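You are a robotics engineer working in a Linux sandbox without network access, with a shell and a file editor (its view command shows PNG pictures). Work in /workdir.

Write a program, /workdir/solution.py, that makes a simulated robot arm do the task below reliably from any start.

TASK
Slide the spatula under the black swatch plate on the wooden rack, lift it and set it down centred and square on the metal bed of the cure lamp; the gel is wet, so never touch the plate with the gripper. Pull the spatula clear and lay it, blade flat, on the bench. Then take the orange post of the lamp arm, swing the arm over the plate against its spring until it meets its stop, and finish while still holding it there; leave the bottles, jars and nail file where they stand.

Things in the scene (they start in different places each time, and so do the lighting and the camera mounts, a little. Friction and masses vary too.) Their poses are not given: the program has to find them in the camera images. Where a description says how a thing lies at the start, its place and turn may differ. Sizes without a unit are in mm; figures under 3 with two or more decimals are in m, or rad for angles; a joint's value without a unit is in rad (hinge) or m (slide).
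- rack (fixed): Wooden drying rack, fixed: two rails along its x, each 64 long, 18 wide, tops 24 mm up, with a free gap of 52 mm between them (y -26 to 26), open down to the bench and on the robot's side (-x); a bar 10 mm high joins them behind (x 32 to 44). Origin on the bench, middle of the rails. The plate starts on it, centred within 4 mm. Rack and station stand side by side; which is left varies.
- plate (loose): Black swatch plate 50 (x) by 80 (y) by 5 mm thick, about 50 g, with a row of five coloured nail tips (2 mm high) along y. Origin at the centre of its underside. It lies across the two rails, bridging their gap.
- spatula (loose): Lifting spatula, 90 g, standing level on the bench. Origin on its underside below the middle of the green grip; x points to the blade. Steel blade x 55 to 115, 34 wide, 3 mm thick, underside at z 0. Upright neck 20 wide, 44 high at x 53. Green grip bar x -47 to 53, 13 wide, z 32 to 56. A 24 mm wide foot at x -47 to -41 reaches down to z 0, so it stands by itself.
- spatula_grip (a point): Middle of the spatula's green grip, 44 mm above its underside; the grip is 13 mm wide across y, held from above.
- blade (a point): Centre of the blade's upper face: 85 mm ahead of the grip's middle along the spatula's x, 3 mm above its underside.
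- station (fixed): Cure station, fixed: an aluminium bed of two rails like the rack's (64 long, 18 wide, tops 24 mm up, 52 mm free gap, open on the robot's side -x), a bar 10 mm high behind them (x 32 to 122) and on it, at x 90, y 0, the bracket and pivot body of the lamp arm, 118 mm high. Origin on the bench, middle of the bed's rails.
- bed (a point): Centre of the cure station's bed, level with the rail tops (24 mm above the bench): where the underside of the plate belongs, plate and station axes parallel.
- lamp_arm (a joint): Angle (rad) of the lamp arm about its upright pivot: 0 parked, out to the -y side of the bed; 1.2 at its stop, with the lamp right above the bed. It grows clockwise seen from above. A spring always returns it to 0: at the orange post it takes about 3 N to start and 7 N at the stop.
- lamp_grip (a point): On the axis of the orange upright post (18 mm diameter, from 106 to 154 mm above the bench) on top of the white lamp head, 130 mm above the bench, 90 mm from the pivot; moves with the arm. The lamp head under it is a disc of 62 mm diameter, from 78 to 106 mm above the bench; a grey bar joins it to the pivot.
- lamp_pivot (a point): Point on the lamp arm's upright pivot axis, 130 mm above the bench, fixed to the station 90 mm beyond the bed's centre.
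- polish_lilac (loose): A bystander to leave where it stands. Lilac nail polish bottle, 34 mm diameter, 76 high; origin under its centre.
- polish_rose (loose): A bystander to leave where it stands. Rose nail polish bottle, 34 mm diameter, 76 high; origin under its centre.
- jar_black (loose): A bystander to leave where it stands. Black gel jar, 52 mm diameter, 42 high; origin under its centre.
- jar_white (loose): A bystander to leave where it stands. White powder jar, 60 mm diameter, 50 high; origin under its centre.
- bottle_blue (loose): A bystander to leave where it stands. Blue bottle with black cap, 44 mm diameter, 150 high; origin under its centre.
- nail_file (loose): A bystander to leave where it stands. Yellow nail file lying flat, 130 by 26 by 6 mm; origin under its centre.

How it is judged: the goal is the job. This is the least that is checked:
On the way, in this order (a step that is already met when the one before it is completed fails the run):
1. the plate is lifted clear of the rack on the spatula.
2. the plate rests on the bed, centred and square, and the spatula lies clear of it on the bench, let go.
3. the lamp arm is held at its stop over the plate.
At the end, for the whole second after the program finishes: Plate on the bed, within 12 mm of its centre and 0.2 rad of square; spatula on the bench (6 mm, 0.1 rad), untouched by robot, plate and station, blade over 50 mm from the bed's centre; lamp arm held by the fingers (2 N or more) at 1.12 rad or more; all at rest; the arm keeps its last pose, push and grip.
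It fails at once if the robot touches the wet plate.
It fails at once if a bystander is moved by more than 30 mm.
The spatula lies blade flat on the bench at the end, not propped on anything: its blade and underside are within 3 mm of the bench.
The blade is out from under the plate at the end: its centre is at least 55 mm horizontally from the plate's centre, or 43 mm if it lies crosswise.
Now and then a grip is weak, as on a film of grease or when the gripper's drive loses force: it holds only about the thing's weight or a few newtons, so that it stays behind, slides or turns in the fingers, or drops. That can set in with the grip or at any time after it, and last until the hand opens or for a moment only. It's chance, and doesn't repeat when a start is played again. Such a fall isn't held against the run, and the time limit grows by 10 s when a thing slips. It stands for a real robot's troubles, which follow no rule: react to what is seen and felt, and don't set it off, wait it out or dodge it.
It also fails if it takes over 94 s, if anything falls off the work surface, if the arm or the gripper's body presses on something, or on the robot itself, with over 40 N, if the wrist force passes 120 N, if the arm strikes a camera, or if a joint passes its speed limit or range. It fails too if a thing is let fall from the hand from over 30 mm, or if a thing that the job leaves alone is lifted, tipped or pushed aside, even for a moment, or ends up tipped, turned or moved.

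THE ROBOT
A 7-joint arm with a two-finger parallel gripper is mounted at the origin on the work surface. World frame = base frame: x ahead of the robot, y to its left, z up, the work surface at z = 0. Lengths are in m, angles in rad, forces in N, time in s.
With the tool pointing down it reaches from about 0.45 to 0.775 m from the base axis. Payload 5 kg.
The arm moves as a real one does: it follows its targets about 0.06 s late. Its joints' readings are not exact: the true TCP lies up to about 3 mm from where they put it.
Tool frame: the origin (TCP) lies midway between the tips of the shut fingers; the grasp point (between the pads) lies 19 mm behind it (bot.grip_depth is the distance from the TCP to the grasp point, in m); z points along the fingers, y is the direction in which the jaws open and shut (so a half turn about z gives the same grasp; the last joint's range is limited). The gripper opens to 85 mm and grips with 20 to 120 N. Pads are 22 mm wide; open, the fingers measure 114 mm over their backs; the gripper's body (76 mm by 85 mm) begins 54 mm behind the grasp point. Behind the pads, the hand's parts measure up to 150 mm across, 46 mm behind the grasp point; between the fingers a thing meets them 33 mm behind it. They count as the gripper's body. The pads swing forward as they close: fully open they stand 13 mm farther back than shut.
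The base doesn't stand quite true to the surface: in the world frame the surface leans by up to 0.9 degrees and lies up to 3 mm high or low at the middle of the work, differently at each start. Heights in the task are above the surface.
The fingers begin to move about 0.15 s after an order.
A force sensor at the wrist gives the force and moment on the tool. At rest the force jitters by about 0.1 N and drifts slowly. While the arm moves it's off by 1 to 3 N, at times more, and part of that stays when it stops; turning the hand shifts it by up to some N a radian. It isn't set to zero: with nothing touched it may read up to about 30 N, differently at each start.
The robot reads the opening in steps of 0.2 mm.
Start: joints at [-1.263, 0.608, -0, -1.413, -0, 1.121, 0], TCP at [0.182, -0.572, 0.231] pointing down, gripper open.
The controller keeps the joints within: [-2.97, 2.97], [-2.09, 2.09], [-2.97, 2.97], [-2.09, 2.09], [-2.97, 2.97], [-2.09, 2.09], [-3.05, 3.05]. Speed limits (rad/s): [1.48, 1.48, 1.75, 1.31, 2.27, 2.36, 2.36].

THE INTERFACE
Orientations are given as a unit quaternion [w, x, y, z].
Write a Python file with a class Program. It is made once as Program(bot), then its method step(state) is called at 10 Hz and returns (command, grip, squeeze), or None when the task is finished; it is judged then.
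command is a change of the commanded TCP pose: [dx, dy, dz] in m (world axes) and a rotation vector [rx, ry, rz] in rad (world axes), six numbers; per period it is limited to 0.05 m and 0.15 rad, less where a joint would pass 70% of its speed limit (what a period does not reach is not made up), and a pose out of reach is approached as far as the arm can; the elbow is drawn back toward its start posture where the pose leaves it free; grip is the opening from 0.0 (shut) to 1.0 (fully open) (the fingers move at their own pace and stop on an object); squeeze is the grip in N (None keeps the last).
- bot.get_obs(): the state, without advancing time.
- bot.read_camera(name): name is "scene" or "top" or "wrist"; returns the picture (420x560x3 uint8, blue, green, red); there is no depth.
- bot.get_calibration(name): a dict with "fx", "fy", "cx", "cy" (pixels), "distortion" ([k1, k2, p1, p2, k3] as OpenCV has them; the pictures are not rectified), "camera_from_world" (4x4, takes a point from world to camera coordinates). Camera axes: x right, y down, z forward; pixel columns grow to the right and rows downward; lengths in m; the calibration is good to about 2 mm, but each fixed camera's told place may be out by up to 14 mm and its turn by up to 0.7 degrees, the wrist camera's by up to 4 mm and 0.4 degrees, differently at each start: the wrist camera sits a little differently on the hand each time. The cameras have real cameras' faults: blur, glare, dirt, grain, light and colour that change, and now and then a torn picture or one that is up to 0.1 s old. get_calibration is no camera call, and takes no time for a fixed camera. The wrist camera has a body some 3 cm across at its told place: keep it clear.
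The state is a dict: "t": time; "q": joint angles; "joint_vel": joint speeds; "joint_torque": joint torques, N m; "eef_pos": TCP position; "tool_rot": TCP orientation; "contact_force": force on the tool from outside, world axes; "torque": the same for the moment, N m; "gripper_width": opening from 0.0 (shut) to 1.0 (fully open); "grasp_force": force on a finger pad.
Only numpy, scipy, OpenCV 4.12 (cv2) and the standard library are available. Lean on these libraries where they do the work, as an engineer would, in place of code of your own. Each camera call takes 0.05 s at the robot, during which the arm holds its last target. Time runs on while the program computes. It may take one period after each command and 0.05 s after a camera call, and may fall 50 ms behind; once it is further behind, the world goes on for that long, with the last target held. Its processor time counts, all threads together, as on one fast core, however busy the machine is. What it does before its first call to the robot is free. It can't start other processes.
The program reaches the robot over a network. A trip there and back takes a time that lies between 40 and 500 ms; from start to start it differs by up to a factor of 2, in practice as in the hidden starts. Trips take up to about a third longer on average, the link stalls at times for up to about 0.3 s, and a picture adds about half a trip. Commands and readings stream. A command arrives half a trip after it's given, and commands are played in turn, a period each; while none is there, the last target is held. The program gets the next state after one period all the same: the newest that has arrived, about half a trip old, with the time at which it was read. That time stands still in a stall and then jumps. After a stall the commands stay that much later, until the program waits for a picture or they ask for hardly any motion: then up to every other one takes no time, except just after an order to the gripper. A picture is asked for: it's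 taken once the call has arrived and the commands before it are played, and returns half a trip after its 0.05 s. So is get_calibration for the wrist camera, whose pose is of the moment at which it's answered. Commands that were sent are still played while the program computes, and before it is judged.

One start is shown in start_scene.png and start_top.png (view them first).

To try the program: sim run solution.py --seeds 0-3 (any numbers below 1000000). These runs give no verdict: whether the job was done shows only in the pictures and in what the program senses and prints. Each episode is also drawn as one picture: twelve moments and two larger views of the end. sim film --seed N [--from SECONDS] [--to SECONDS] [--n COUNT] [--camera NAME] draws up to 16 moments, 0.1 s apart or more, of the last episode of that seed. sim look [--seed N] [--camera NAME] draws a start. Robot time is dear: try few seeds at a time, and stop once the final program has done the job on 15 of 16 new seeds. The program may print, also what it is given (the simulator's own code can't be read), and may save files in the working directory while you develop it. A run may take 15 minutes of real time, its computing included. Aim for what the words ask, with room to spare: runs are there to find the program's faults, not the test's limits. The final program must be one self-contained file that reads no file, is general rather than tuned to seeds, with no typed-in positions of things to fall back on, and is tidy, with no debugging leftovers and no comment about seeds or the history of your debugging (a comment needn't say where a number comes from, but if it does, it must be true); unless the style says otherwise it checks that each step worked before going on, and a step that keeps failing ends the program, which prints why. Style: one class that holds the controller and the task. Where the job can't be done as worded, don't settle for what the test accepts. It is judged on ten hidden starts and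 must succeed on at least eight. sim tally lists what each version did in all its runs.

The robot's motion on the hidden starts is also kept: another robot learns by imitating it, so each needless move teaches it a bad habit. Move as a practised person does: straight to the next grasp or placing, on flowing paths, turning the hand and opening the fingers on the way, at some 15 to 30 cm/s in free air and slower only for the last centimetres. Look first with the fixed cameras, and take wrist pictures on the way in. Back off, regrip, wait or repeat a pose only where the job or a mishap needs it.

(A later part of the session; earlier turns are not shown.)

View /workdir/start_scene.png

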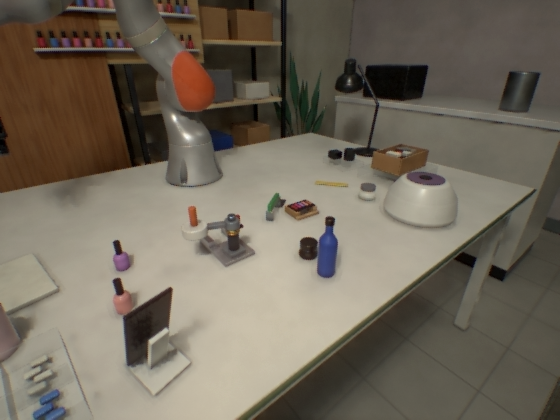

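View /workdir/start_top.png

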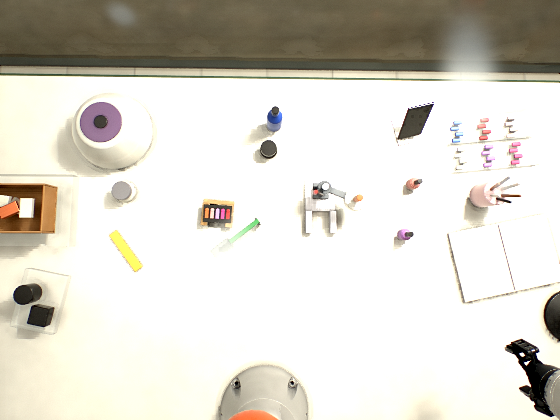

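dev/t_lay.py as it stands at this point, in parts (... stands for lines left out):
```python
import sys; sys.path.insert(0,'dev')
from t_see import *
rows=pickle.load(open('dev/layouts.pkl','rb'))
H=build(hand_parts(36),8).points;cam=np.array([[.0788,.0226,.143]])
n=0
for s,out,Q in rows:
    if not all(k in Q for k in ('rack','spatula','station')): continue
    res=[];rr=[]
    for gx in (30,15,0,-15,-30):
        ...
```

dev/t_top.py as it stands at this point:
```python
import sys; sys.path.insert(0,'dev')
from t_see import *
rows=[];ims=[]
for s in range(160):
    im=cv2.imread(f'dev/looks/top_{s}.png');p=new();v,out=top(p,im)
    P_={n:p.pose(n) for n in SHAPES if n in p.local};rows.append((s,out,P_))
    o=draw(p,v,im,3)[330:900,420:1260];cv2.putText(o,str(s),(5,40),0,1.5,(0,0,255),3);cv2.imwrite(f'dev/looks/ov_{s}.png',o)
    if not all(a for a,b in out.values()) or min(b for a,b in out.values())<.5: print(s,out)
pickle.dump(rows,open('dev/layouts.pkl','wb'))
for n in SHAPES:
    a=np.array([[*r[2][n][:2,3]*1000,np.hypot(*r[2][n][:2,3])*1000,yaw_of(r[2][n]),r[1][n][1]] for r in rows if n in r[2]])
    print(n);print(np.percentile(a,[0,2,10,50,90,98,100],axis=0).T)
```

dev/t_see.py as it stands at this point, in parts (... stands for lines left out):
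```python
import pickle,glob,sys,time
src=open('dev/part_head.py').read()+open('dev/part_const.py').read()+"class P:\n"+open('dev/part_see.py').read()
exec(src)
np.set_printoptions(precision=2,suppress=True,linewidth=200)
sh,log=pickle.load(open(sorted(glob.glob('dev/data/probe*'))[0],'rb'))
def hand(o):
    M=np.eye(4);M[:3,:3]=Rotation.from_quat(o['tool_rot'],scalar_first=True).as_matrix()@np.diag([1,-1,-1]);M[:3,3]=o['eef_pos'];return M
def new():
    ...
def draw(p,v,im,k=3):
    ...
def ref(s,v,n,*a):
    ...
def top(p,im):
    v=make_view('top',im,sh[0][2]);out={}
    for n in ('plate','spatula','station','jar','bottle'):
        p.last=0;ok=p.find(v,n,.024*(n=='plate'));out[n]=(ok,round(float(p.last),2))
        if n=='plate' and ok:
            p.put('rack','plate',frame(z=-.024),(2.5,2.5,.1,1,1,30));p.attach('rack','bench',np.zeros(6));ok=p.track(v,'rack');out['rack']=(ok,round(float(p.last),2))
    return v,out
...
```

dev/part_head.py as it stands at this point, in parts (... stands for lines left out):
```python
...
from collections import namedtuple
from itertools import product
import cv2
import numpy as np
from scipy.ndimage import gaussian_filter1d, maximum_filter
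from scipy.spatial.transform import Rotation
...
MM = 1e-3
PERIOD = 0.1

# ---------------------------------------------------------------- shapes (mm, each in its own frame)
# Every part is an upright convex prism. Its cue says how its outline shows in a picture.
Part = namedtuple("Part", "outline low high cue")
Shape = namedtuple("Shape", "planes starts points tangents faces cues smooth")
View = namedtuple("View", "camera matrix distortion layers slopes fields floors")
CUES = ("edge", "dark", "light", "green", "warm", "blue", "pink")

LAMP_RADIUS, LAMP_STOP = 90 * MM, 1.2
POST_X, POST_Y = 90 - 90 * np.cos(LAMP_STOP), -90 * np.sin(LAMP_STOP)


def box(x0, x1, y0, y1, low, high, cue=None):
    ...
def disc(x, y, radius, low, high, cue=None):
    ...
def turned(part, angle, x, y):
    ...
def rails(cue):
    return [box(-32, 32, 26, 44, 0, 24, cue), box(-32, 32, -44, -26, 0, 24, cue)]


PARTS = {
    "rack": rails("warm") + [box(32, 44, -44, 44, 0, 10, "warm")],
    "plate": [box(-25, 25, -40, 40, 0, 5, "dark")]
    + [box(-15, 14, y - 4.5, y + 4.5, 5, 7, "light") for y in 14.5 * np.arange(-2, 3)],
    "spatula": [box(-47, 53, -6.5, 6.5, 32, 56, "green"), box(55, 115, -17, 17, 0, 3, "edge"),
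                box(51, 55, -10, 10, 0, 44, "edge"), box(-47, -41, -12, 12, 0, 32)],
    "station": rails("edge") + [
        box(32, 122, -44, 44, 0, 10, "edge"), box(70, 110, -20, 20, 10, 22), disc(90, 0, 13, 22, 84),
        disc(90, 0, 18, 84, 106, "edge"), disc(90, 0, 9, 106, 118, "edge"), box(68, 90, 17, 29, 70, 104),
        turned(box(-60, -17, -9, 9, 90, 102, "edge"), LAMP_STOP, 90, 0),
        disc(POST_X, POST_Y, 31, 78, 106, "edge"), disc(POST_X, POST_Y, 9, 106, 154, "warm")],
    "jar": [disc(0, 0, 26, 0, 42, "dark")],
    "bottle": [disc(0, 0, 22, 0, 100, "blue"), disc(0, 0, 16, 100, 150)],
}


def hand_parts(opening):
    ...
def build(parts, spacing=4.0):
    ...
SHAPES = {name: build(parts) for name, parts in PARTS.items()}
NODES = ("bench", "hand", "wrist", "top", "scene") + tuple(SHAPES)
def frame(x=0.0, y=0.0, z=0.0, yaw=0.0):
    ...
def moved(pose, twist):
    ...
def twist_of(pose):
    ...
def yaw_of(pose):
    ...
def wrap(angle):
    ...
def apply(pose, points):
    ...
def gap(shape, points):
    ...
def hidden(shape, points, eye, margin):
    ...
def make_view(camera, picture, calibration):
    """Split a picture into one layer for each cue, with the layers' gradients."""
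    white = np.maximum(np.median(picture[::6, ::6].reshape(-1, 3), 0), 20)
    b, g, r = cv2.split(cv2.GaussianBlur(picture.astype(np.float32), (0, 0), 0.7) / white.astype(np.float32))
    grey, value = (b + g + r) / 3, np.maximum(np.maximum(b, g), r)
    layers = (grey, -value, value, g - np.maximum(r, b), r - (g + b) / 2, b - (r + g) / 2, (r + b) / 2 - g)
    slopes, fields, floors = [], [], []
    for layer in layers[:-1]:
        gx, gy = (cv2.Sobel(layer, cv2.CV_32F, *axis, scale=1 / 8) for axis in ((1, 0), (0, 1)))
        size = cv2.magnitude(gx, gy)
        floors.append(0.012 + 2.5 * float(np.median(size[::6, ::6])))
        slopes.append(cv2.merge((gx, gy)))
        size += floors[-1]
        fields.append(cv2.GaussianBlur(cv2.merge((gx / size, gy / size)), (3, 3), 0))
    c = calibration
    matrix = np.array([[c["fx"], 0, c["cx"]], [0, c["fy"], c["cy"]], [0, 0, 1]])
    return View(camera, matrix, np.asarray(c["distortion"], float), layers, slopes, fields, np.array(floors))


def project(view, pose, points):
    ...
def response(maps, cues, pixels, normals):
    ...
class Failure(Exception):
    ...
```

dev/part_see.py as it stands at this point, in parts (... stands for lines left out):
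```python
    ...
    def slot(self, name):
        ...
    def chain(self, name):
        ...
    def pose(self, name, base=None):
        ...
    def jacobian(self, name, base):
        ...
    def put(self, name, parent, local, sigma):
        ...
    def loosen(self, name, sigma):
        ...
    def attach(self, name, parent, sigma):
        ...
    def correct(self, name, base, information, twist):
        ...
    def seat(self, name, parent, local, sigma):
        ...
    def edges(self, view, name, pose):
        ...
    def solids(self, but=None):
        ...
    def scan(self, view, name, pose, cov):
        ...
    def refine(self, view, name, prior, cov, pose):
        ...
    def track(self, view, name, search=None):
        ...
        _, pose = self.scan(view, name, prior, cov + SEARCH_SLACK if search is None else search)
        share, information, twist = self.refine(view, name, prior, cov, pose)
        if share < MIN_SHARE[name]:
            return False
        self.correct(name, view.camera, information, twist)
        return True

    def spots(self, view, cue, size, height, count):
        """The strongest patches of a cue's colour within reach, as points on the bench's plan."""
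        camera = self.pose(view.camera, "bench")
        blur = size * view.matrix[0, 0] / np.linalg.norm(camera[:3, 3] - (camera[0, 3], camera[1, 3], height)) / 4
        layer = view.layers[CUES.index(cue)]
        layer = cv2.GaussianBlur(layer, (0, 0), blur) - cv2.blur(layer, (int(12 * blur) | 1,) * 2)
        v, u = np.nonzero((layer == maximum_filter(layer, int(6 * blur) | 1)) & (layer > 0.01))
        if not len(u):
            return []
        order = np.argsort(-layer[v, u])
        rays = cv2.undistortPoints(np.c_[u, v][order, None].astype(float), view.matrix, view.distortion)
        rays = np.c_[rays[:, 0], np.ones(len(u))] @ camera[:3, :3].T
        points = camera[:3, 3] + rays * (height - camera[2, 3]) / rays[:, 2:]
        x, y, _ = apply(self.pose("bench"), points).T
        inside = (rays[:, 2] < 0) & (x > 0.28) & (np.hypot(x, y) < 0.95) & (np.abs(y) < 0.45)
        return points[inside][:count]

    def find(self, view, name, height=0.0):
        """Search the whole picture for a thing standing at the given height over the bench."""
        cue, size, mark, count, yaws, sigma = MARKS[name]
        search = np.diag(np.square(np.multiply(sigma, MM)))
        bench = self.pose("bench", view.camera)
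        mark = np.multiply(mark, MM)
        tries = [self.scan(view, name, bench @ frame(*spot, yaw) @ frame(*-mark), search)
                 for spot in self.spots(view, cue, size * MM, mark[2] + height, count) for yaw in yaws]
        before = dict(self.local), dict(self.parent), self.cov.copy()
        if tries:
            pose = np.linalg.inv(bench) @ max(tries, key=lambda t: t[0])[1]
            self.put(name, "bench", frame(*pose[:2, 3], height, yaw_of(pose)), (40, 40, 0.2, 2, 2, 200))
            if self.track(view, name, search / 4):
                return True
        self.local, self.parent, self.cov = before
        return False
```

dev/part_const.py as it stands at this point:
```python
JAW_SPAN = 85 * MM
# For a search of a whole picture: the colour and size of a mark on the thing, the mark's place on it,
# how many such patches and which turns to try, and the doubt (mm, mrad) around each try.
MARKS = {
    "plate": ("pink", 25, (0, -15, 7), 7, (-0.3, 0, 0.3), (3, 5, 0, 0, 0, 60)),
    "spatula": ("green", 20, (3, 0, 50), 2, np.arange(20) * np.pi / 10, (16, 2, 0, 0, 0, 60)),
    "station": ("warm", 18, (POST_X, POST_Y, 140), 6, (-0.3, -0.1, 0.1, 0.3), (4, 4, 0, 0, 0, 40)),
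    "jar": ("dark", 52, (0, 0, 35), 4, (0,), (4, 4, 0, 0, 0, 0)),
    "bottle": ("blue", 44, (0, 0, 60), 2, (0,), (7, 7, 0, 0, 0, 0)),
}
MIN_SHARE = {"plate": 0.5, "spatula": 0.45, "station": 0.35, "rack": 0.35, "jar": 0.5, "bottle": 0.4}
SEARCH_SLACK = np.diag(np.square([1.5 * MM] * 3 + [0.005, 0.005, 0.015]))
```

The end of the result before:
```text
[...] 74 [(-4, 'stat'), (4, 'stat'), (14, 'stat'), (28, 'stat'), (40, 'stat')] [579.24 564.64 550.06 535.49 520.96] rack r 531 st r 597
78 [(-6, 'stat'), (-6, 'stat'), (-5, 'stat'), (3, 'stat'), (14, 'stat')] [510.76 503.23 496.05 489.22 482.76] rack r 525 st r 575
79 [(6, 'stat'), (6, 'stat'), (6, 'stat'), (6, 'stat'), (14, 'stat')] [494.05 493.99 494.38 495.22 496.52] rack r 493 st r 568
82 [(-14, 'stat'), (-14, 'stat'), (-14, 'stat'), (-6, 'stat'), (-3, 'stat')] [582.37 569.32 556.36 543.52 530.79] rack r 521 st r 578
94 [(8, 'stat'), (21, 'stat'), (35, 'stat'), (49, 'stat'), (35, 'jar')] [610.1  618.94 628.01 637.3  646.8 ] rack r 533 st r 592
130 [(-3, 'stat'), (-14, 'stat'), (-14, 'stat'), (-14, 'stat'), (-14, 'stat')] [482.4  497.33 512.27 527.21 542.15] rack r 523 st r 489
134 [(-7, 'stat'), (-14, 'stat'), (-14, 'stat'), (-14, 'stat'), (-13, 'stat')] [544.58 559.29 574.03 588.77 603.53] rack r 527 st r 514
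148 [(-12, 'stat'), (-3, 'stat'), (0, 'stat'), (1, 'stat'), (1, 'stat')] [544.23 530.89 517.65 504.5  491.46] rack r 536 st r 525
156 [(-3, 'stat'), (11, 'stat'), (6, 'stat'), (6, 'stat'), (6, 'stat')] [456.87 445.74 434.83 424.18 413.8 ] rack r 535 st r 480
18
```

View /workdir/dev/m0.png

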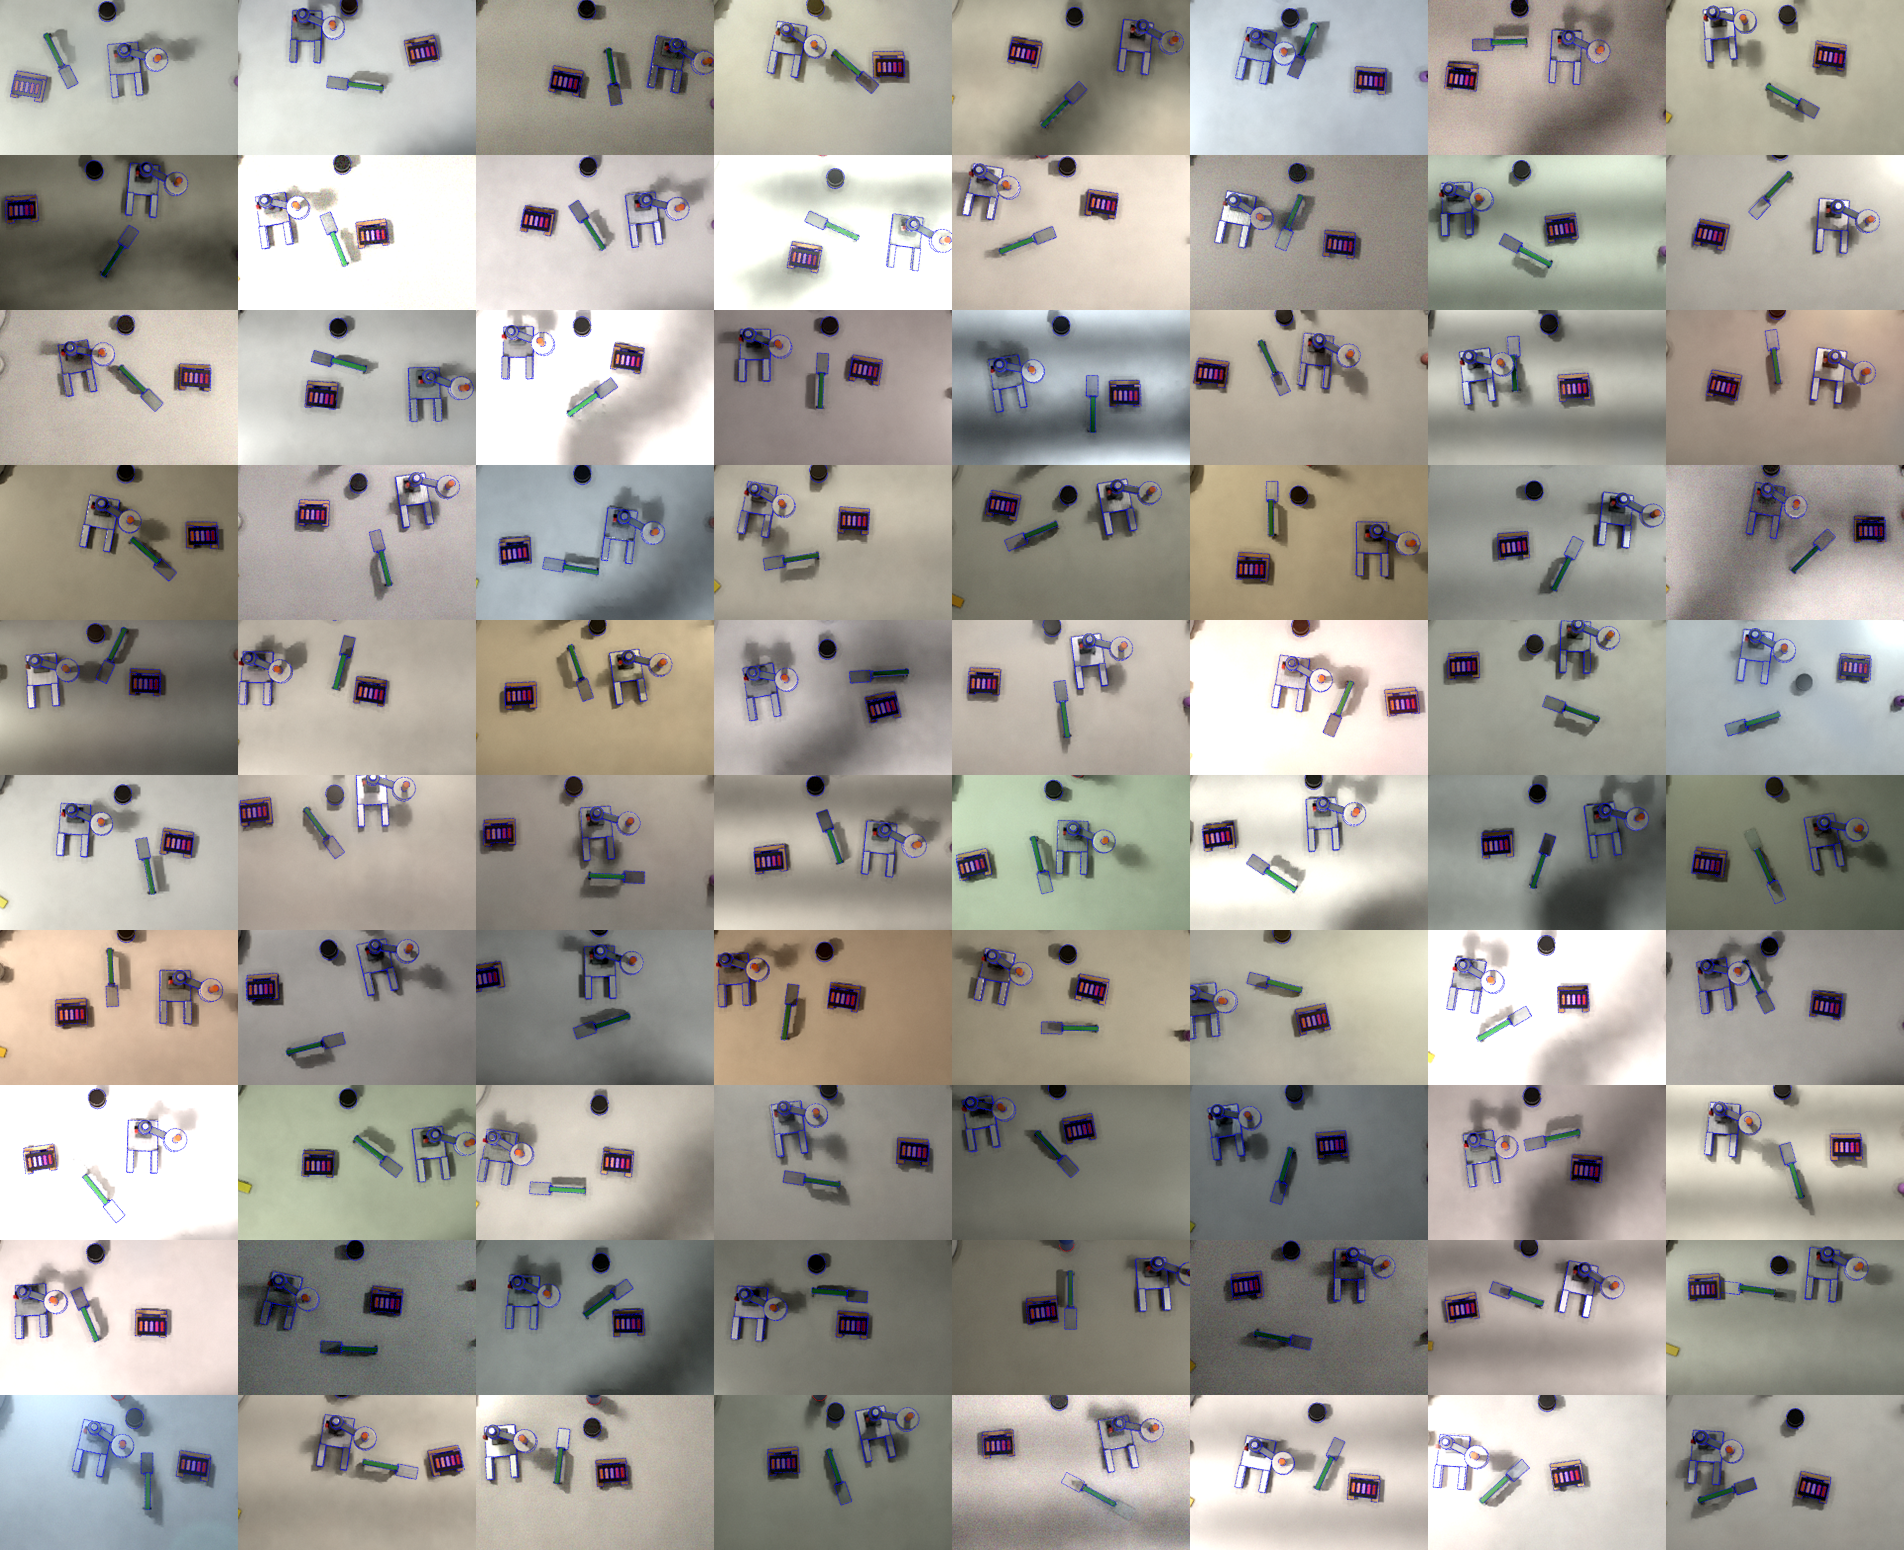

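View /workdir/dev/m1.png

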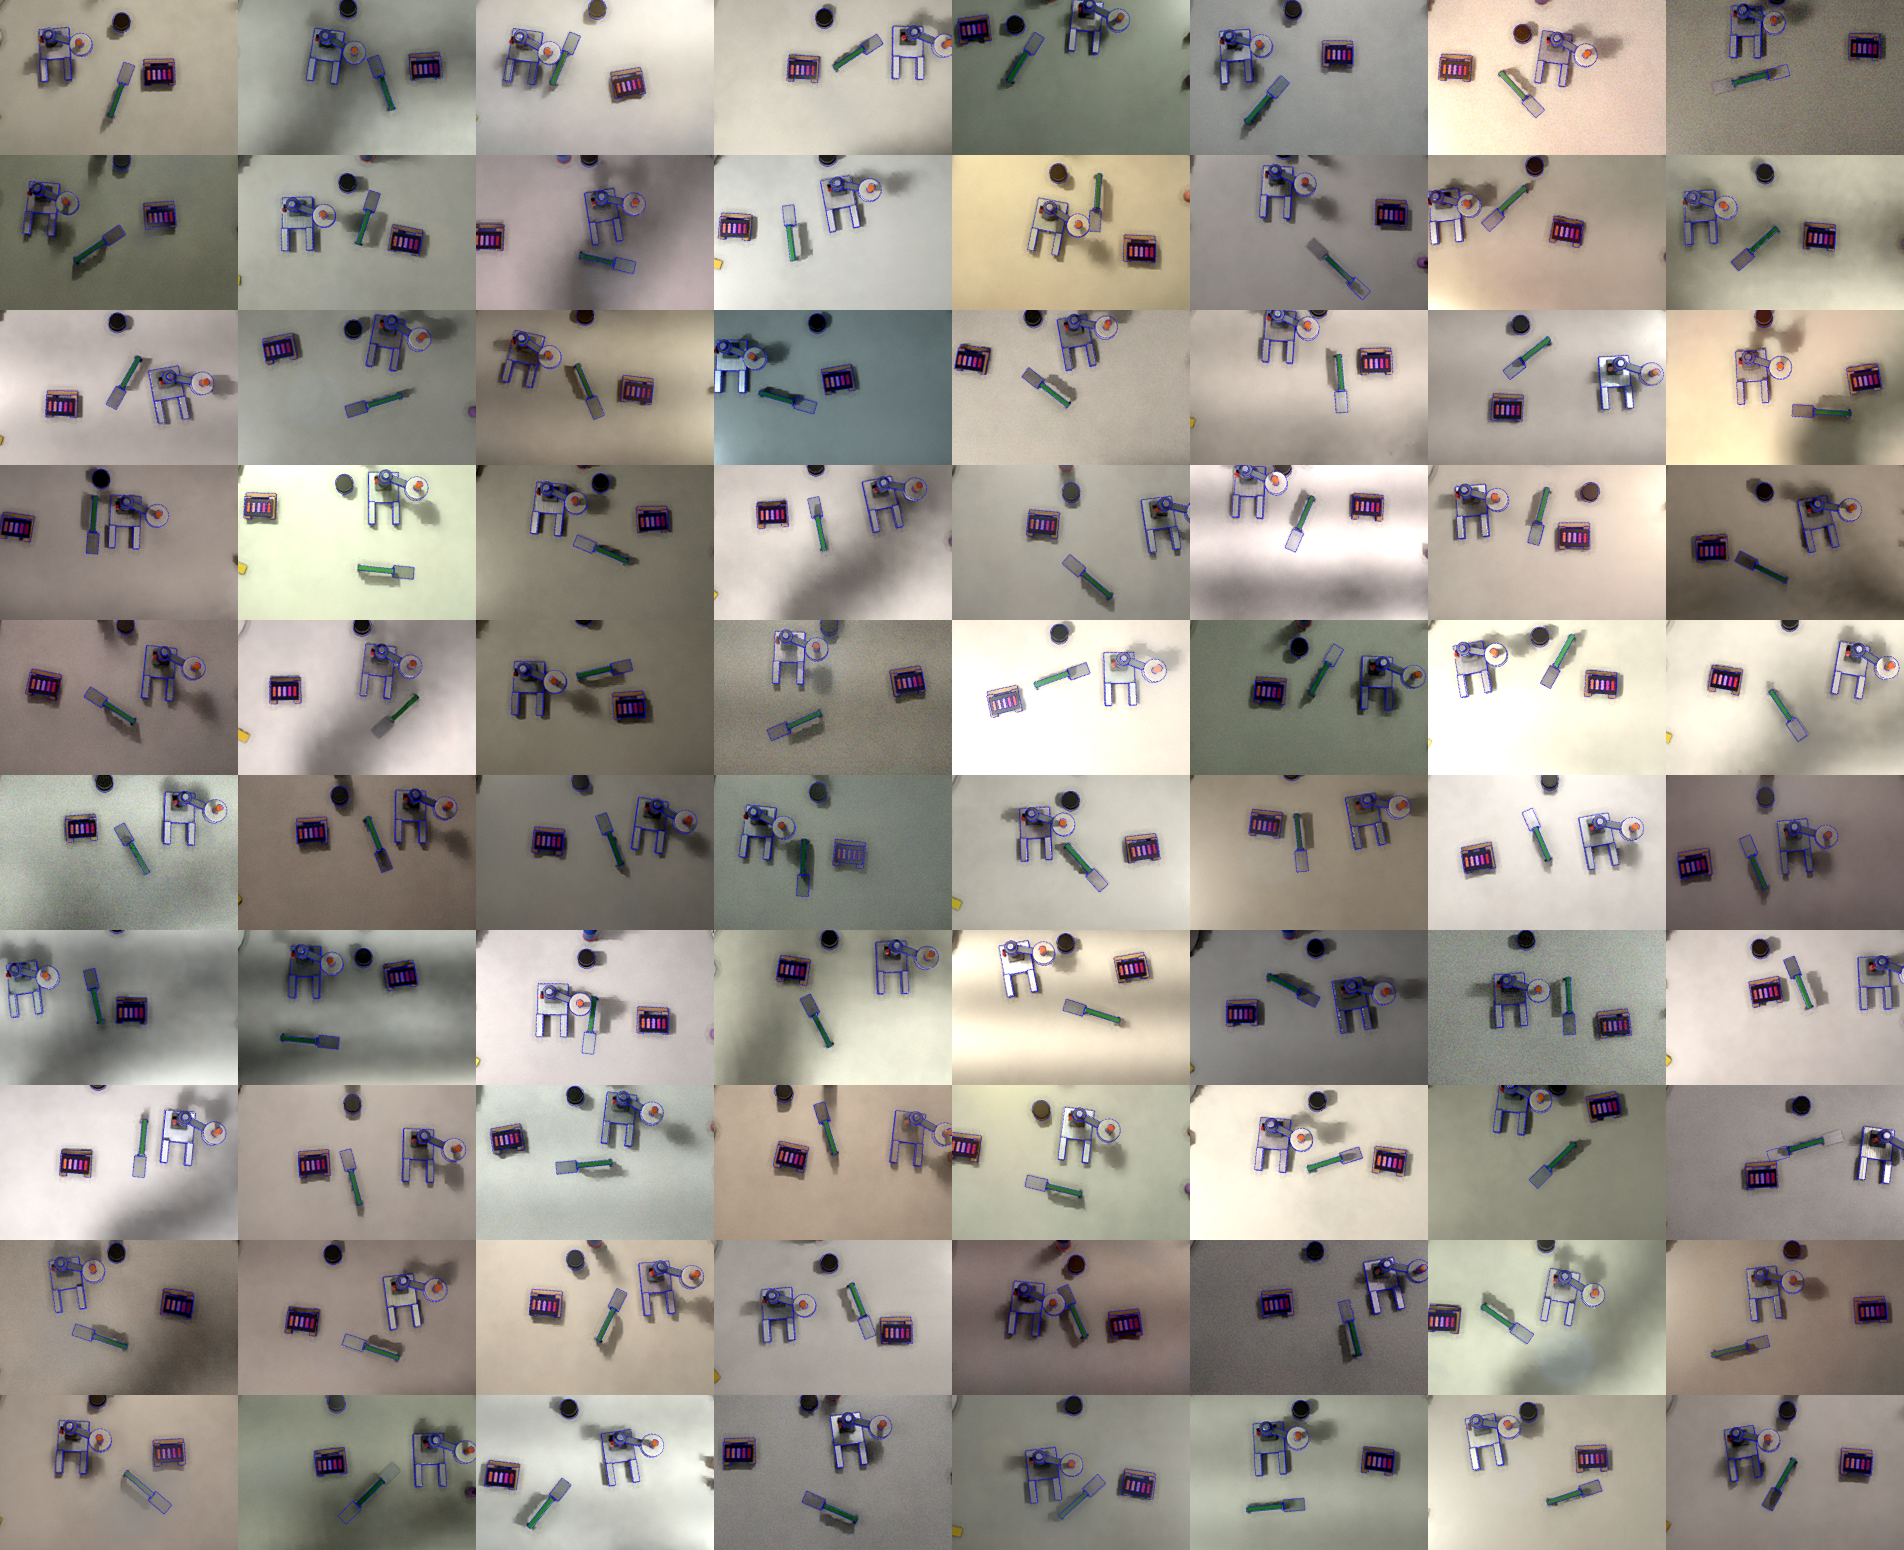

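```bash
cd /workdir; cat > dev/t_flip.py <<'E'
import sys,os; sys.path.insert(0,'dev')
from t_see import *
import subprocess
rows=pickle.load(open('dev/layouts.pkl','rb'))
FL=frame(.006,yaw=np.pi);res=[]
for s,out,Q in rows:
    if 'spatula' not in Q: continue
    im=cv2.imread(f'dev/looks/top_{s}.png');p=new();v=make_view('top',im,sh[0][2])
    for n in Q: p.put(n,None,Q[n],np.zeros(6))
    C=np.diag(np.square([.002,.001,0,0,0,.02]))
    sc=[p.scan(v,'spatula',p.pose('spatula','top')@T,C)[0] for T in (np.eye(4),FL)]
    res.append((sc[0]-sc[1],s,Q))
res.sort(key=lambda r:r[0]);ims=[]
for m,s,Q in res[:24]:
    f=f'dev/looks/scene_{s}.png'
    if not os.path.exists(f): os.rename(subprocess.check_output(['sim','look','--seed',str(s),'--camera','scene']).decode().split()[1],f)
    im=cv2.imread(f);p=new();p.put('scene',None,np.linalg.inv(sh[1][2]['camera_from_world']),np.zeros(6));v=make_view('scene',im,sh[1][2])
    p.put('spatula',None,Q['spatula'],np.zeros(6))
    sp=p.spots(v,'green',.02,.044,1)
    if not len(sp): print(s,'none');continue
    T0=p.pose('bench','scene')@frame(*sp[0][:2],0,yaw_of(Q['spatula']))
    C=np.diag(np.square([.014,.006,0,0,0,.04]))
    r=[p.scan(v,'spatula',T0@T,C) for T in (np.eye(4),FL)]
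    print(s,'top %.3f scene %.3f'%(m,r[0][0]-r[1][0]),r[0][0].round(2) if r[0][0] else 0)
    u=project(v,T0,np.array([[0,0,.03]]))[0][0].astype(int)
    a=cv2.resize(im[u[1]-35:u[1]+35,u[0]-50:u[0]+50],None,fx=2.4,fy=2.4,interpolation=cv2.INTER_CUBIC)
    v=make_view('top',im,sh[0][2]);u,t=project(v,p.pose('spatula','top'),np.array([[0,0,.03],[.14,0,0]]))[0].astype(int)
    b=cv2.imread(f'dev/looks/top_{s}.png');cv2.circle(b,tuple(t.tolist()),2,(0,0,255),-1)
    b=cv2.resize(b[u[1]-50:u[1]+50,u[0]-50:u[0]+50],None,fx=2.4,fy=2.4,interpolation=cv2.INTER_CUBIC);cv2.putText(b,str(s),(5,25),0,.8,(0,0,255),2)
    ims.append(np.vstack([b,a]))
while len(ims)<24: ims.append(ims[0]*0)
cv2.imwrite('dev/m.png',np.vstack([np.hstack(ims[r*8:r*8+8]) for r in range(3)]))
E
OMP_NUM_THREADS=1 python3 dev/t_flip.py
cat > dev/t_lay.py <<'E'
import sys; sys.path.insert(0,'dev')
from t_see import *
rows=pickle.load(open('dev/layouts.pkl','rb'))
H=build(hand_parts(36),8).points;cam=np.array([[.0788,.0226,.143]])
for s,out,Q in rows:
    if s not in (5,13,22,37,55,64,74,78,79,82,130,134,148,156): continue
    print(s)
    for gx in (30,0,-30):
      res=[]
      for lean in (-40,-30,-15,0,15,30,40):
        c=[]
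        for back in (0,.03,.06,.1):
          T=Q['spatula']@moved(frame(gx*MM,0,.049),np.r_[0,0,0,0,np.radians(lean),0])@frame(z=back-.019)
          c+=[min(gap(SHAPES[k],apply(np.linalg.inv(Q[k])@T,H)).min(),gap(SHAPES[k],apply(np.linalg.inv(Q[k])@T,cam)).min()-.018) for k in Q if k not in('spatula',)]
          if back==0: w=apply(T,np.array([0,0,.2994]));L=np.linalg.norm(w-(0,0,.36))
        res.append('%4d%s'%(min(c)*1000,' ' if .42<L<.8 else '*'))
      print('  ',gx,*res)
E
python3 dev/t_lay.py
```

View /workdir/dev/m.png

```text
71 top -0.105 scene -0.084 0.51
153 top -0.078 scene -0.131 0.44
93 top -0.066 scene -0.088 0.47
87 top -0.019 scene 0.038 0.55
126 top 0.001 scene 0.096 0.61
56 top 0.006 scene -0.061 0.34
99 top 0.009 scene -0.002 0.39
143 top 0.010 scene 0.071 0.19
76 top 0.011 scene -0.114 0.45
47 top 0.012 scene -0.067 0.53
8 top 0.014 scene -0.028 0.23
119 top 0.014 scene 0.097 0.49
130 top 0.025 scene 0.135 0.55
73 top 0.026 scene 0.099 0.63
117 top 0.033 scene 0.082 0.62
31 top 0.040 scene -0.096 0.26
144 top 0.044 scene 0.112 0.6
22 top 0.044 scene 0.113 0.57
90 top 0.045 scene -0.008 0.36
77 top 0.046 scene 0.089 0.6
106 top 0.048 scene 0.112 0.57
94 top 0.049 scene 0.072 0.57
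4 top 0.054 scene 0.018 0.5
58 top 0.056 scene 0.033 0.61
5
   30   10     5     1    -8   -13   -13   -13 
   0   12*   17    17     2   -10   -12   -13 
   -30   12*   12*   12    13    12    -7   -13 
13
   30    2    -1   -10   -13   -12   -12   -13*
   0   23    24    14     2    -7   -11   -13 
   -30   20    24    27    25    11    -1    -8 
22
   30  -13   -13   -13   -13   -13   -13   -11 
   0   -2*   -5   -12   -13   -12   -13   -13 
   -30   19*   16*    5    -2   -13   -11   -13 
37
   30  -10   -11   -11    -3     7    16*   21*
   0  -13   -12   -13   -13   -11    -6*    0*
   -30    1    -3   -11   -13   -12   -12   -13*
55
   30  -13   -13   -13    -8     0     4    10 
   0  -13*  -13   -13   -13   -13   -13    -8 
   -30   -4*   -8   -13   -13   -12   -13   -13 
64
   30   26*   25*   11     0   -10   -11   -13 
   0   43*   45*   32    11     7    -5   -13 
   -30   43*   47*   54*   28    10    -6    -6 
74
   30   18*   11     2    -3    -4    -4    -4 
   0   39*   35    25    14     3    -4    -4 
   -30   45*   52*   51    40    21     7     0 
78
   30   -3    -5    -6    -5    -6    -4     0 
   0   18    11     1    -4    -6    -5    -5 
   -30   30    32    25    14     2    -5    -6 
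79
   30   11     8     6     6     3    -2    -3 
   0    2     3     4     6     3     2     0 
   -30   15    12     9    14    14    15    12 
82
   30  -12   -13   -13   -13   -13   -13   -11 
   0    0     0    -9   -13   -12   -13   -13 
   -30   20*   21     5    -2   -13   -12   -13 
130
   30  -13   -12   -13    -2     4*   11*   15*
   0  -13   -12   -12   -13   -13    -6*   -3*
   -30   -6   -10   -13   -13   -13   -12*  -13*
134
   30   -8   -10   -11    -6     3    14*   18*
   0  -12   -12   -13   -13   -11    -9    -3*
   -30    9     3    -6   -12   -11   -12   -13 
148
   30    7*    2    -1   -11   -13   -13   -13 
   0   26*   28*   14     0   -13   -12   -13 
   -30   27*   30*   30     1    -3    -7   -13 
156
   30   22*   18*    9*   -2   -11   -11    -8 
   0    9*    6*    6*    6     6    -5   -10 
   -30    6*    8*    7*    6*    7     8     2
```

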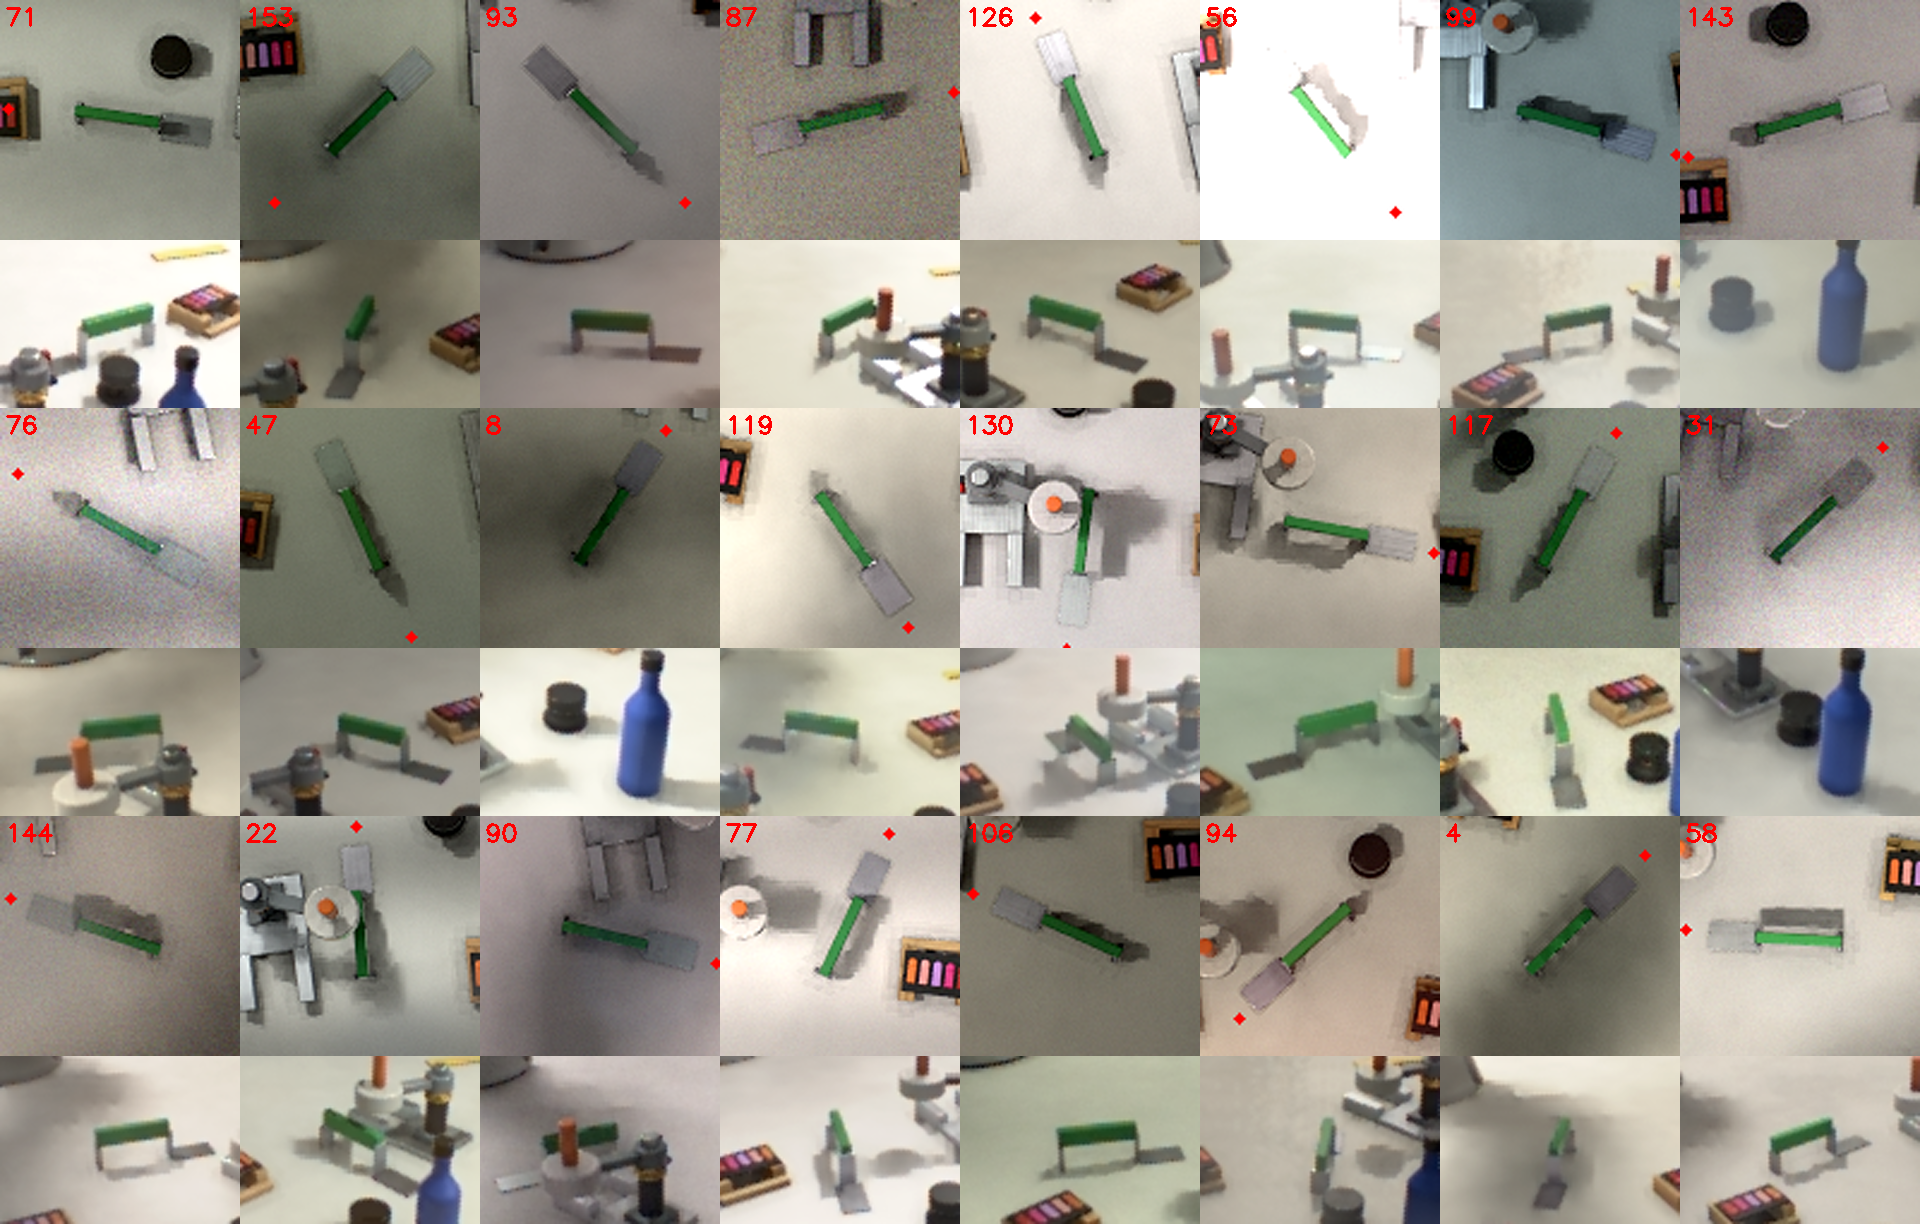

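```bash
cd /workdir; python3 - <<'E'
p='dev/part_head.py';s=open(p).read()
s=s.replace('"warm", "blue", "pink")','"warm", "blue", "pink", "yellow")')
s=s.replace("""    layers = (grey, -value, value, g - np.maximum(r, b), r - (g + b) / 2, b - (r + g) / 2, (r + b) / 2 - g)
    slopes, fields, floors = [], [], []
    for layer in layers[:-1]:""","""    layers = (grey, -value, value, g - np.maximum(r, b), r - (g + b) / 2, b - (r + g) / 2, (r + b) / 2 - g,
              np.minimum(r, g) - b)
    slopes, fields, floors = [], [], []
    for layer in layers:""")
s=s.replace("""disc(0, 0, 16, 100, 150)],
""","""disc(0, 0, 16, 100, 150)],
    "lilac": [disc(0, 0, 17, 0, 36, "pink"), disc(0, 0, 9, 36, 76, "dark")],
    "rose": [disc(0, 0, 17, 0, 36, "warm"), disc(0, 0, 9, 36, 76, "dark")],
    "file": [box(-65, 65, -13, 13, 0, 6, "yellow")],
""")
open(p,'w').write(s)
p='dev/part_see.py';s=open(p).read()
s=s.replace("""        layer = view.layers[CUES.index(cue)]
""","""        layer = view.layers[CUES.index(cue)]
        layer = np.maximum(layer, np.median(layer[::6, ::6]) - 0.1)
""")
s=s.replace("(np.abs(y) < 0.45)","(np.abs(y) < 0.5)")
s=s.replace("""        return points[inside][:count]""","""        for other in self.solids(name).keys() - {"hand"}:
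            inside &= gap(SHAPES[other], apply(self.pose("bench", other), points)) > 6 * MM
        return points[inside][:count]""")
s=s.replace("def spots(self, view, cue, size, height, count):","def spots(self, view, name, cue, size, height, count):").replace("self.spots(view, cue","self.spots(view, name, cue")
open(p,'w').write(s)
p='dev/part_const.py';s=open(p).read()
s=s.replace("""(7, 7, 0, 0, 0, 0)),
""","""(7, 7, 0, 0, 0, 0)),
    "lilac": ("pink", 30, (0, 0, 20), 2, (0,), (4, 4, 0, 0, 0, 0)),
    "rose": ("warm", 30, (0, 0, 20), 3, (0,), (4, 4, 0, 0, 0, 0)),
    "file": ("yellow", 30, (0, 0, 6), 2, np.arange(10) * np.pi / 10, (18, 2, 0, 0, 0, 60)),
""").replace('"bottle": 0.4}','"bottle": 0.4,"lilac":.5,"rose":.5,"file":.5}')
open(p,'w').write(s)
p='dev/t_see.py';s=open(p).read()
s=s.replace("'jar','bottle'):\n        p.last","'jar','bottle','lilac','rose','file'):\n        p.last")
open(p,'w').write(s)
E
OMP_NUM_THREADS=1 python3 dev/t_top.py | sed -e "s/'[a-z]*': (True, \(0.[6-9][0-9]*\|1.0\)),\?//g"
python3 - <<'E'
import sys; sys.path.insert(0,'dev')
from t_see import *
rows=pickle.load(open('dev/layouts.pkl','rb'))
S=SHAPES['spatula'].points
for b in ('file','lilac','rose','jar'):
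    d=[]
    for s,out,Q in rows:
        if b in Q and 'rack' in Q:
            d.append([gap(SHAPES[b],apply(np.linalg.inv(Q[b])@Q[k]@frame(-.157),S)).min() for k in('rack','station')]+[gap(SHAPES[b],apply(np.linalg.inv(Q[b])@Q[k],SHAPES[k].points)).min() for k in('rack','station')])
    print(b,np.sort(np.array(d),0)[:8].T*1000)
E
```

```text
1 {       'rose': (False, 0.43), }
2 {       'rose': (False, 0.25), }
3 {       'rose': (False, 0.45), }
4 {       'rose': (False, 0.33), }
6 {       'rose': (False, 0.4), }
7 {       'rose': (False, 0.32), }
10 {       'rose': (False, 0.28), }
12 {       'rose': (False, 0.31), }
14 {       'rose': (False, 0.36), }
15 {       'rose': (False, 0.36), }
16 {       'rose': (False, 0.36), }
17 {       'rose': (False, 0.35), }
18 {       'rose': (False, 0.41), }
19 {       'rose': (False, 0.33), }
20 {       'rose': (False, 0.34), }
22 {  'spatula': (True, 0.51),     'rose': (False, 0.34), }
23 {       'rose': (False, 0.41), }
24 {       'rose': (False, 0.45), }
25 {       'rose': (False, 0.26), }
26 {       'rose': (False, 0.4), }
27 {       'rose': (False, 0.4), }
28 {       'rose': (False, 0.4), }
29 {       'rose': (False, 0.35), }
30 {       'rose': (False, 0.36), }
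31 {       'rose': (False, 0.3), }
33 {       'rose': (False, 0.35), }
34 {      'lilac': (True, 0.51), 'rose': (False, 0.47), }
35 {       'rose': (False, 0.33), }
36 {       'rose': (False, 0.31), }
38 {       'rose': (False, 0.27), }
39 {       'rose': (False, 0.41), }
40 {       'rose': (False, 0.0), }
41 {       'rose': (False, 0.3), }
42 {       'rose': (False, 0.27), }
43 {       'rose': (False, 0.34), }
44 {       'rose': (False, 0.31), }
45 {       'rose': (False, 0.33), }
46 {       'rose': (False, 0.31), }
47 {       'rose': (False, 0.42), }
48 {       'rose': (False, 0.36), }
49 {       'rose': (False, 0.42), }
50 {       'rose': (False, 0.35), }
51 {       'rose': (False, 0.32), }
52 {       'rose': (False, 0.31), }
53 {       'rose': (False, 0.28), }
54 {       'rose': (False, 0.31), }
55 {       'rose': (False, 0.32), }
57 {       'rose': (False, 0.38), }
58 {       'rose': (False, 0.34), }
59 {       'rose': (False, 0.25), }
60 {       'rose': (False, 0.38), }
61 {       'rose': (False, 0.33), }
62 {      'lilac': (True, 0.59), 'rose': (False, 0.3), }
63 {       'rose': (False, 0.33), }
64 {       'rose': (False, 0.4), }
65 {       'rose': (False, 0.34), }
66 {       'rose': (False, 0.29), }
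68 {       'rose': (False, 0.25), }
69 {       'rose': (False, 0.32), }
70 {       'rose': (False, 0.42), }
71 {       'rose': (False, 0.37), }
72 {       'rose': (False, 0.26), }
73 {       'rose': (False, 0.43), }
74 {       'rose': (False, 0.35), }
75 {       'rose': (False, 0.3), }
76 {       'rose': (False, 0.21), }
79 {       'rose': (False, 0.46), }
80 {       'rose': (False, 0.28), }
81 {       'rose': (False, 0.39), }
82 {       'rose': (False, 0.35), }
83 {       'rose': (False, 0.28), }
84 {       'rose': (False, 0.38), }
85 {       'rose': (False, 0.46), }
87 {  'spatula': (True, 0.55),     'rose': (False, 0.4), }
88 {       'rose': (False, 0.41), }
89 {       'rose': (False, 0.42), }
90 {       'rose': (False, 0.25), }
91 {       'rose': (False, 0.44), }
92 {       'rose': (False, 0.35), }
93 {       'rose': (False, 0.34), }
94 {       'rose': (False, 0.36), }
98 {      'lilac': (False, 0.29), 'rose': (False, 0.41), }
99 {       'rose': (False, 0.39), }
100 {       'rose': (False, 0.32), }
101 {       'rose': (False, 0.31), }
102 {       'rose': (False, 0.35), }
103 {       'rose': (False, 0.24), }
104 {       'rose': (False, 0.45), }
105 {       'rose': (False, 0.43), }
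107 {       'rose': (False, 0.33), }
108 {       'rose': (False, 0.3), }
109 {       'rose': (False, 0.39), }
110 {       'rose': (False, 0.31), }
112 {       'rose': (False, 0.26), }
113 {       'rose': (False, 0.35), }
114 {       'rose': (False, 0.35), }
115 {       'rose': (False, 0.22), }
117 {       'rose': (False, 0.44), }
119 {       'rose': (False, 0.42), }
120 {       'rose': (False, 0.26), }
122 {       'rose': (False, 0.3), }
123 {       'rose': (False, 0.26), }
124 {       'rose': (False, 0.31), }
127 {       'rose': (False, 0.31), }
128 {       'rose': (False, 0.2), }
129 {       'rose': (False, 0.31), }
131 {       'rose': (False, 0.46), }
132 {       'rose': (False, 0.29), }
133 {       'rose': (False, 0.16), }
134 {       'rose': (False, 0.29), }
135 {       'rose': (False, 0.33), }
136 {       'rose': (False, 0.21), }
137 {       'rose': (False, 0.26), }
138 {       'rose': (False, 0.41), }
139 {       'rose': (False, 0.23), }
140 {     'bottle': (False, 0.31),  'rose': (False, 0.35), }
141 {       'rose': (False, 0.3), }
143 {       'rose': (False, 0.24), }
144 {       'rose': (False, 0.3), }
145 {       'rose': (False, 0.29), }
146 {       'rose': (False, 0.34), }
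147 {       'rose': (False, 0.24), }
148 {       'rose': (False, 0.36), }
149 {       'rose': (False, 0.38), }
150 {       'rose': (False, 0.28), }
152 {       'rose': (False, 0.4), }
153 {  'spatula': (True, 0.57),     'rose': (False, 0.35), }
155 {       'rose': (False, 0.26), }
156 {       'rose': (False, 0.39), }
159 {       'rose': (False, 0.34), }
rack
[[ 455.98  476.25  495.64  548.8   612.8   640.34  683.8 ]
 [-299.07 -278.74 -234.06  -52.42  236.02  266.05  281.93]
 [ 459.96  487.49  521.58  578.24  642.69  683.03  713.56]
 [  -0.23   -0.21   -0.18   -0.03    0.15    0.19    0.21]
 [   0.71    0.73    0.78    0.86    0.92    0.94    0.96]]
plate
[[ 454.08  473.84  494.94  549.05  612.95  640.96  682.58]
 [-296.74 -278.22 -234.4   -50.43  234.5   266.38  284.93]
 [ 461.17  485.33  520.64  579.79  640.52  681.92  715.  ]
 [  -0.25   -0.22   -0.18   -0.03    0.14    0.19    0.24]
 [   0.83    0.84    0.89    0.94    0.99    1.      1.  ]]
spatula
[[ 408.28  417.65  450.18  512.74  612.    649.25  679.81]
 [-194.94 -152.7  -104.1   -19.32   84.12  129.06  165.12]
 [ 418.63  432.34  454.66  518.03  616.01  657.24  680.47]
 [  -3.12   -3.07   -2.57    0.15    2.41    3.04    3.13]
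 [   0.51    0.58    0.78    0.9     0.95    0.96    0.98]]
station
[[ 457.28  466.26  503.27  551.62  608.88  634.59  645.97]
 [-296.22 -268.3  -218.17   29.95  201.62  258.51  272.93]
 [ 480.85  505.01  521.4   576.37  625.71  644.29  653.55]
 [  -0.24   -0.22   -0.19   -0.03    0.16    0.18    0.2 ]
 [   0.6     0.66    0.72    0.79    0.85    0.88    0.9 ]]
jar
[[ 417.56  656.76  678.91  717.39  751.36  776.68  798.44]
 [-435.44  -86.19  -50.95   -7.25   33.75   71.09  419.57]
 [ 578.65  660.36  682.27  718.02  752.02  777.28  803.14]
 [  -0.34   -0.24   -0.2    -0.03    0.16    0.24    0.3 ]
 [   0.61    0.75    0.83    0.98    1.      1.      1.  ]]
bottle
[[750.86 754.84 779.45 816.68 844.55 864.37 876.99]
 [-84.04 -79.8  -57.26 -15.69  33.36  48.25  59.9 ]
 [751.1  755.56 781.28 817.55 844.95 864.92 877.54]
 [ -0.46  -0.4   -0.28   0.02   0.22   0.34   0.37]
 [  0.69   0.78   0.83   0.96   1.     1.     1.  ]]
lilac
[[ 415.35  426.29  447.47  486.95  534.83  617.72  680.7 ]
 [-486.9  -476.19 -463.36 -426.95 -389.11 -375.95 -360.82]
 [ 564.79  583.74  601.01  650.19  695.52  766.5   798.31]
 [  -0.55   -0.47   -0.42    0.1     0.38    0.45    0.46]
 [   0.51    0.62    0.74    0.85    0.91    0.96    0.97]]
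rose
[[ 533.36  539.17  552.63  601.75  636.64  655.59  664.14]
 [-504.62 -504.54 -482.   -449.88 -413.13 -386.35 -382.41]
 [ 672.63  686.05  706.58  751.63  782.82  796.81  805.71]
 [  -0.39   -0.37   -0.35   -0.18    0.38    0.43    0.44]
 [   0.71    0.77    0.85    0.89    0.96    0.97    0.98]]
file
[[367.99 377.22 396.19 430.54 470.31 485.9  512.64]
 [338.08 344.73 358.58 394.03 432.22 441.07 459.84]
 [512.8  532.41 545.61 585.08 619.08 638.07 655.34]
 [  0.44   0.56   0.73   1.07   1.36   1.53   1.59]
 [  0.82   0.98   0.99   1.     1.     1.     1.  ]]
file [[10.22 26.   27.87 33.33 42.74 44.51 48.65 52.34]
 [12.1  26.5  36.56 37.1  42.12 43.11 55.12 58.6 ]
 [56.08 58.41 58.44 61.11 77.16 90.59 93.78 95.66]
 [51.97 52.36 64.97 83.9  89.05 89.09 91.81 93.87]]
lilac [[ 70.65 103.99 106.77 120.04 122.5  130.98 132.7  133.59]
 [ 65.74  77.63  84.01 119.85 127.77 140.75 143.13 145.84]
 [ 92.06  97.55  97.99 101.72 102.83 107.54 110.54 110.89]
 [ 50.74  54.49  58.44  60.08  61.91  74.36  81.53  82.22]]
rose [[128.96 171.49 180.87 218.25 229.98 231.67 249.2  262.58]
 [208.17 229.87 237.62 244.32 251.5  289.45 294.22 311.37]
 [ 94.85 103.35 161.74 170.16 177.93 184.89 195.29 219.62]
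 [114.9  117.8  135.3  139.66 158.74 158.82 166.76 187.32]]
jar [[ 87.59 103.5  115.17 123.69 132.53 137.94 140.63 144.35]
 [106.82 108.14 109.62 113.32 121.48 131.54 138.02 141.84]
 [ 36.07  39.39  46.46  53.37  55.27  60.69  61.26  61.57]
 [ 23.03  24.76  24.99  26.41  27.2   28.    29.42  29.64]]
```

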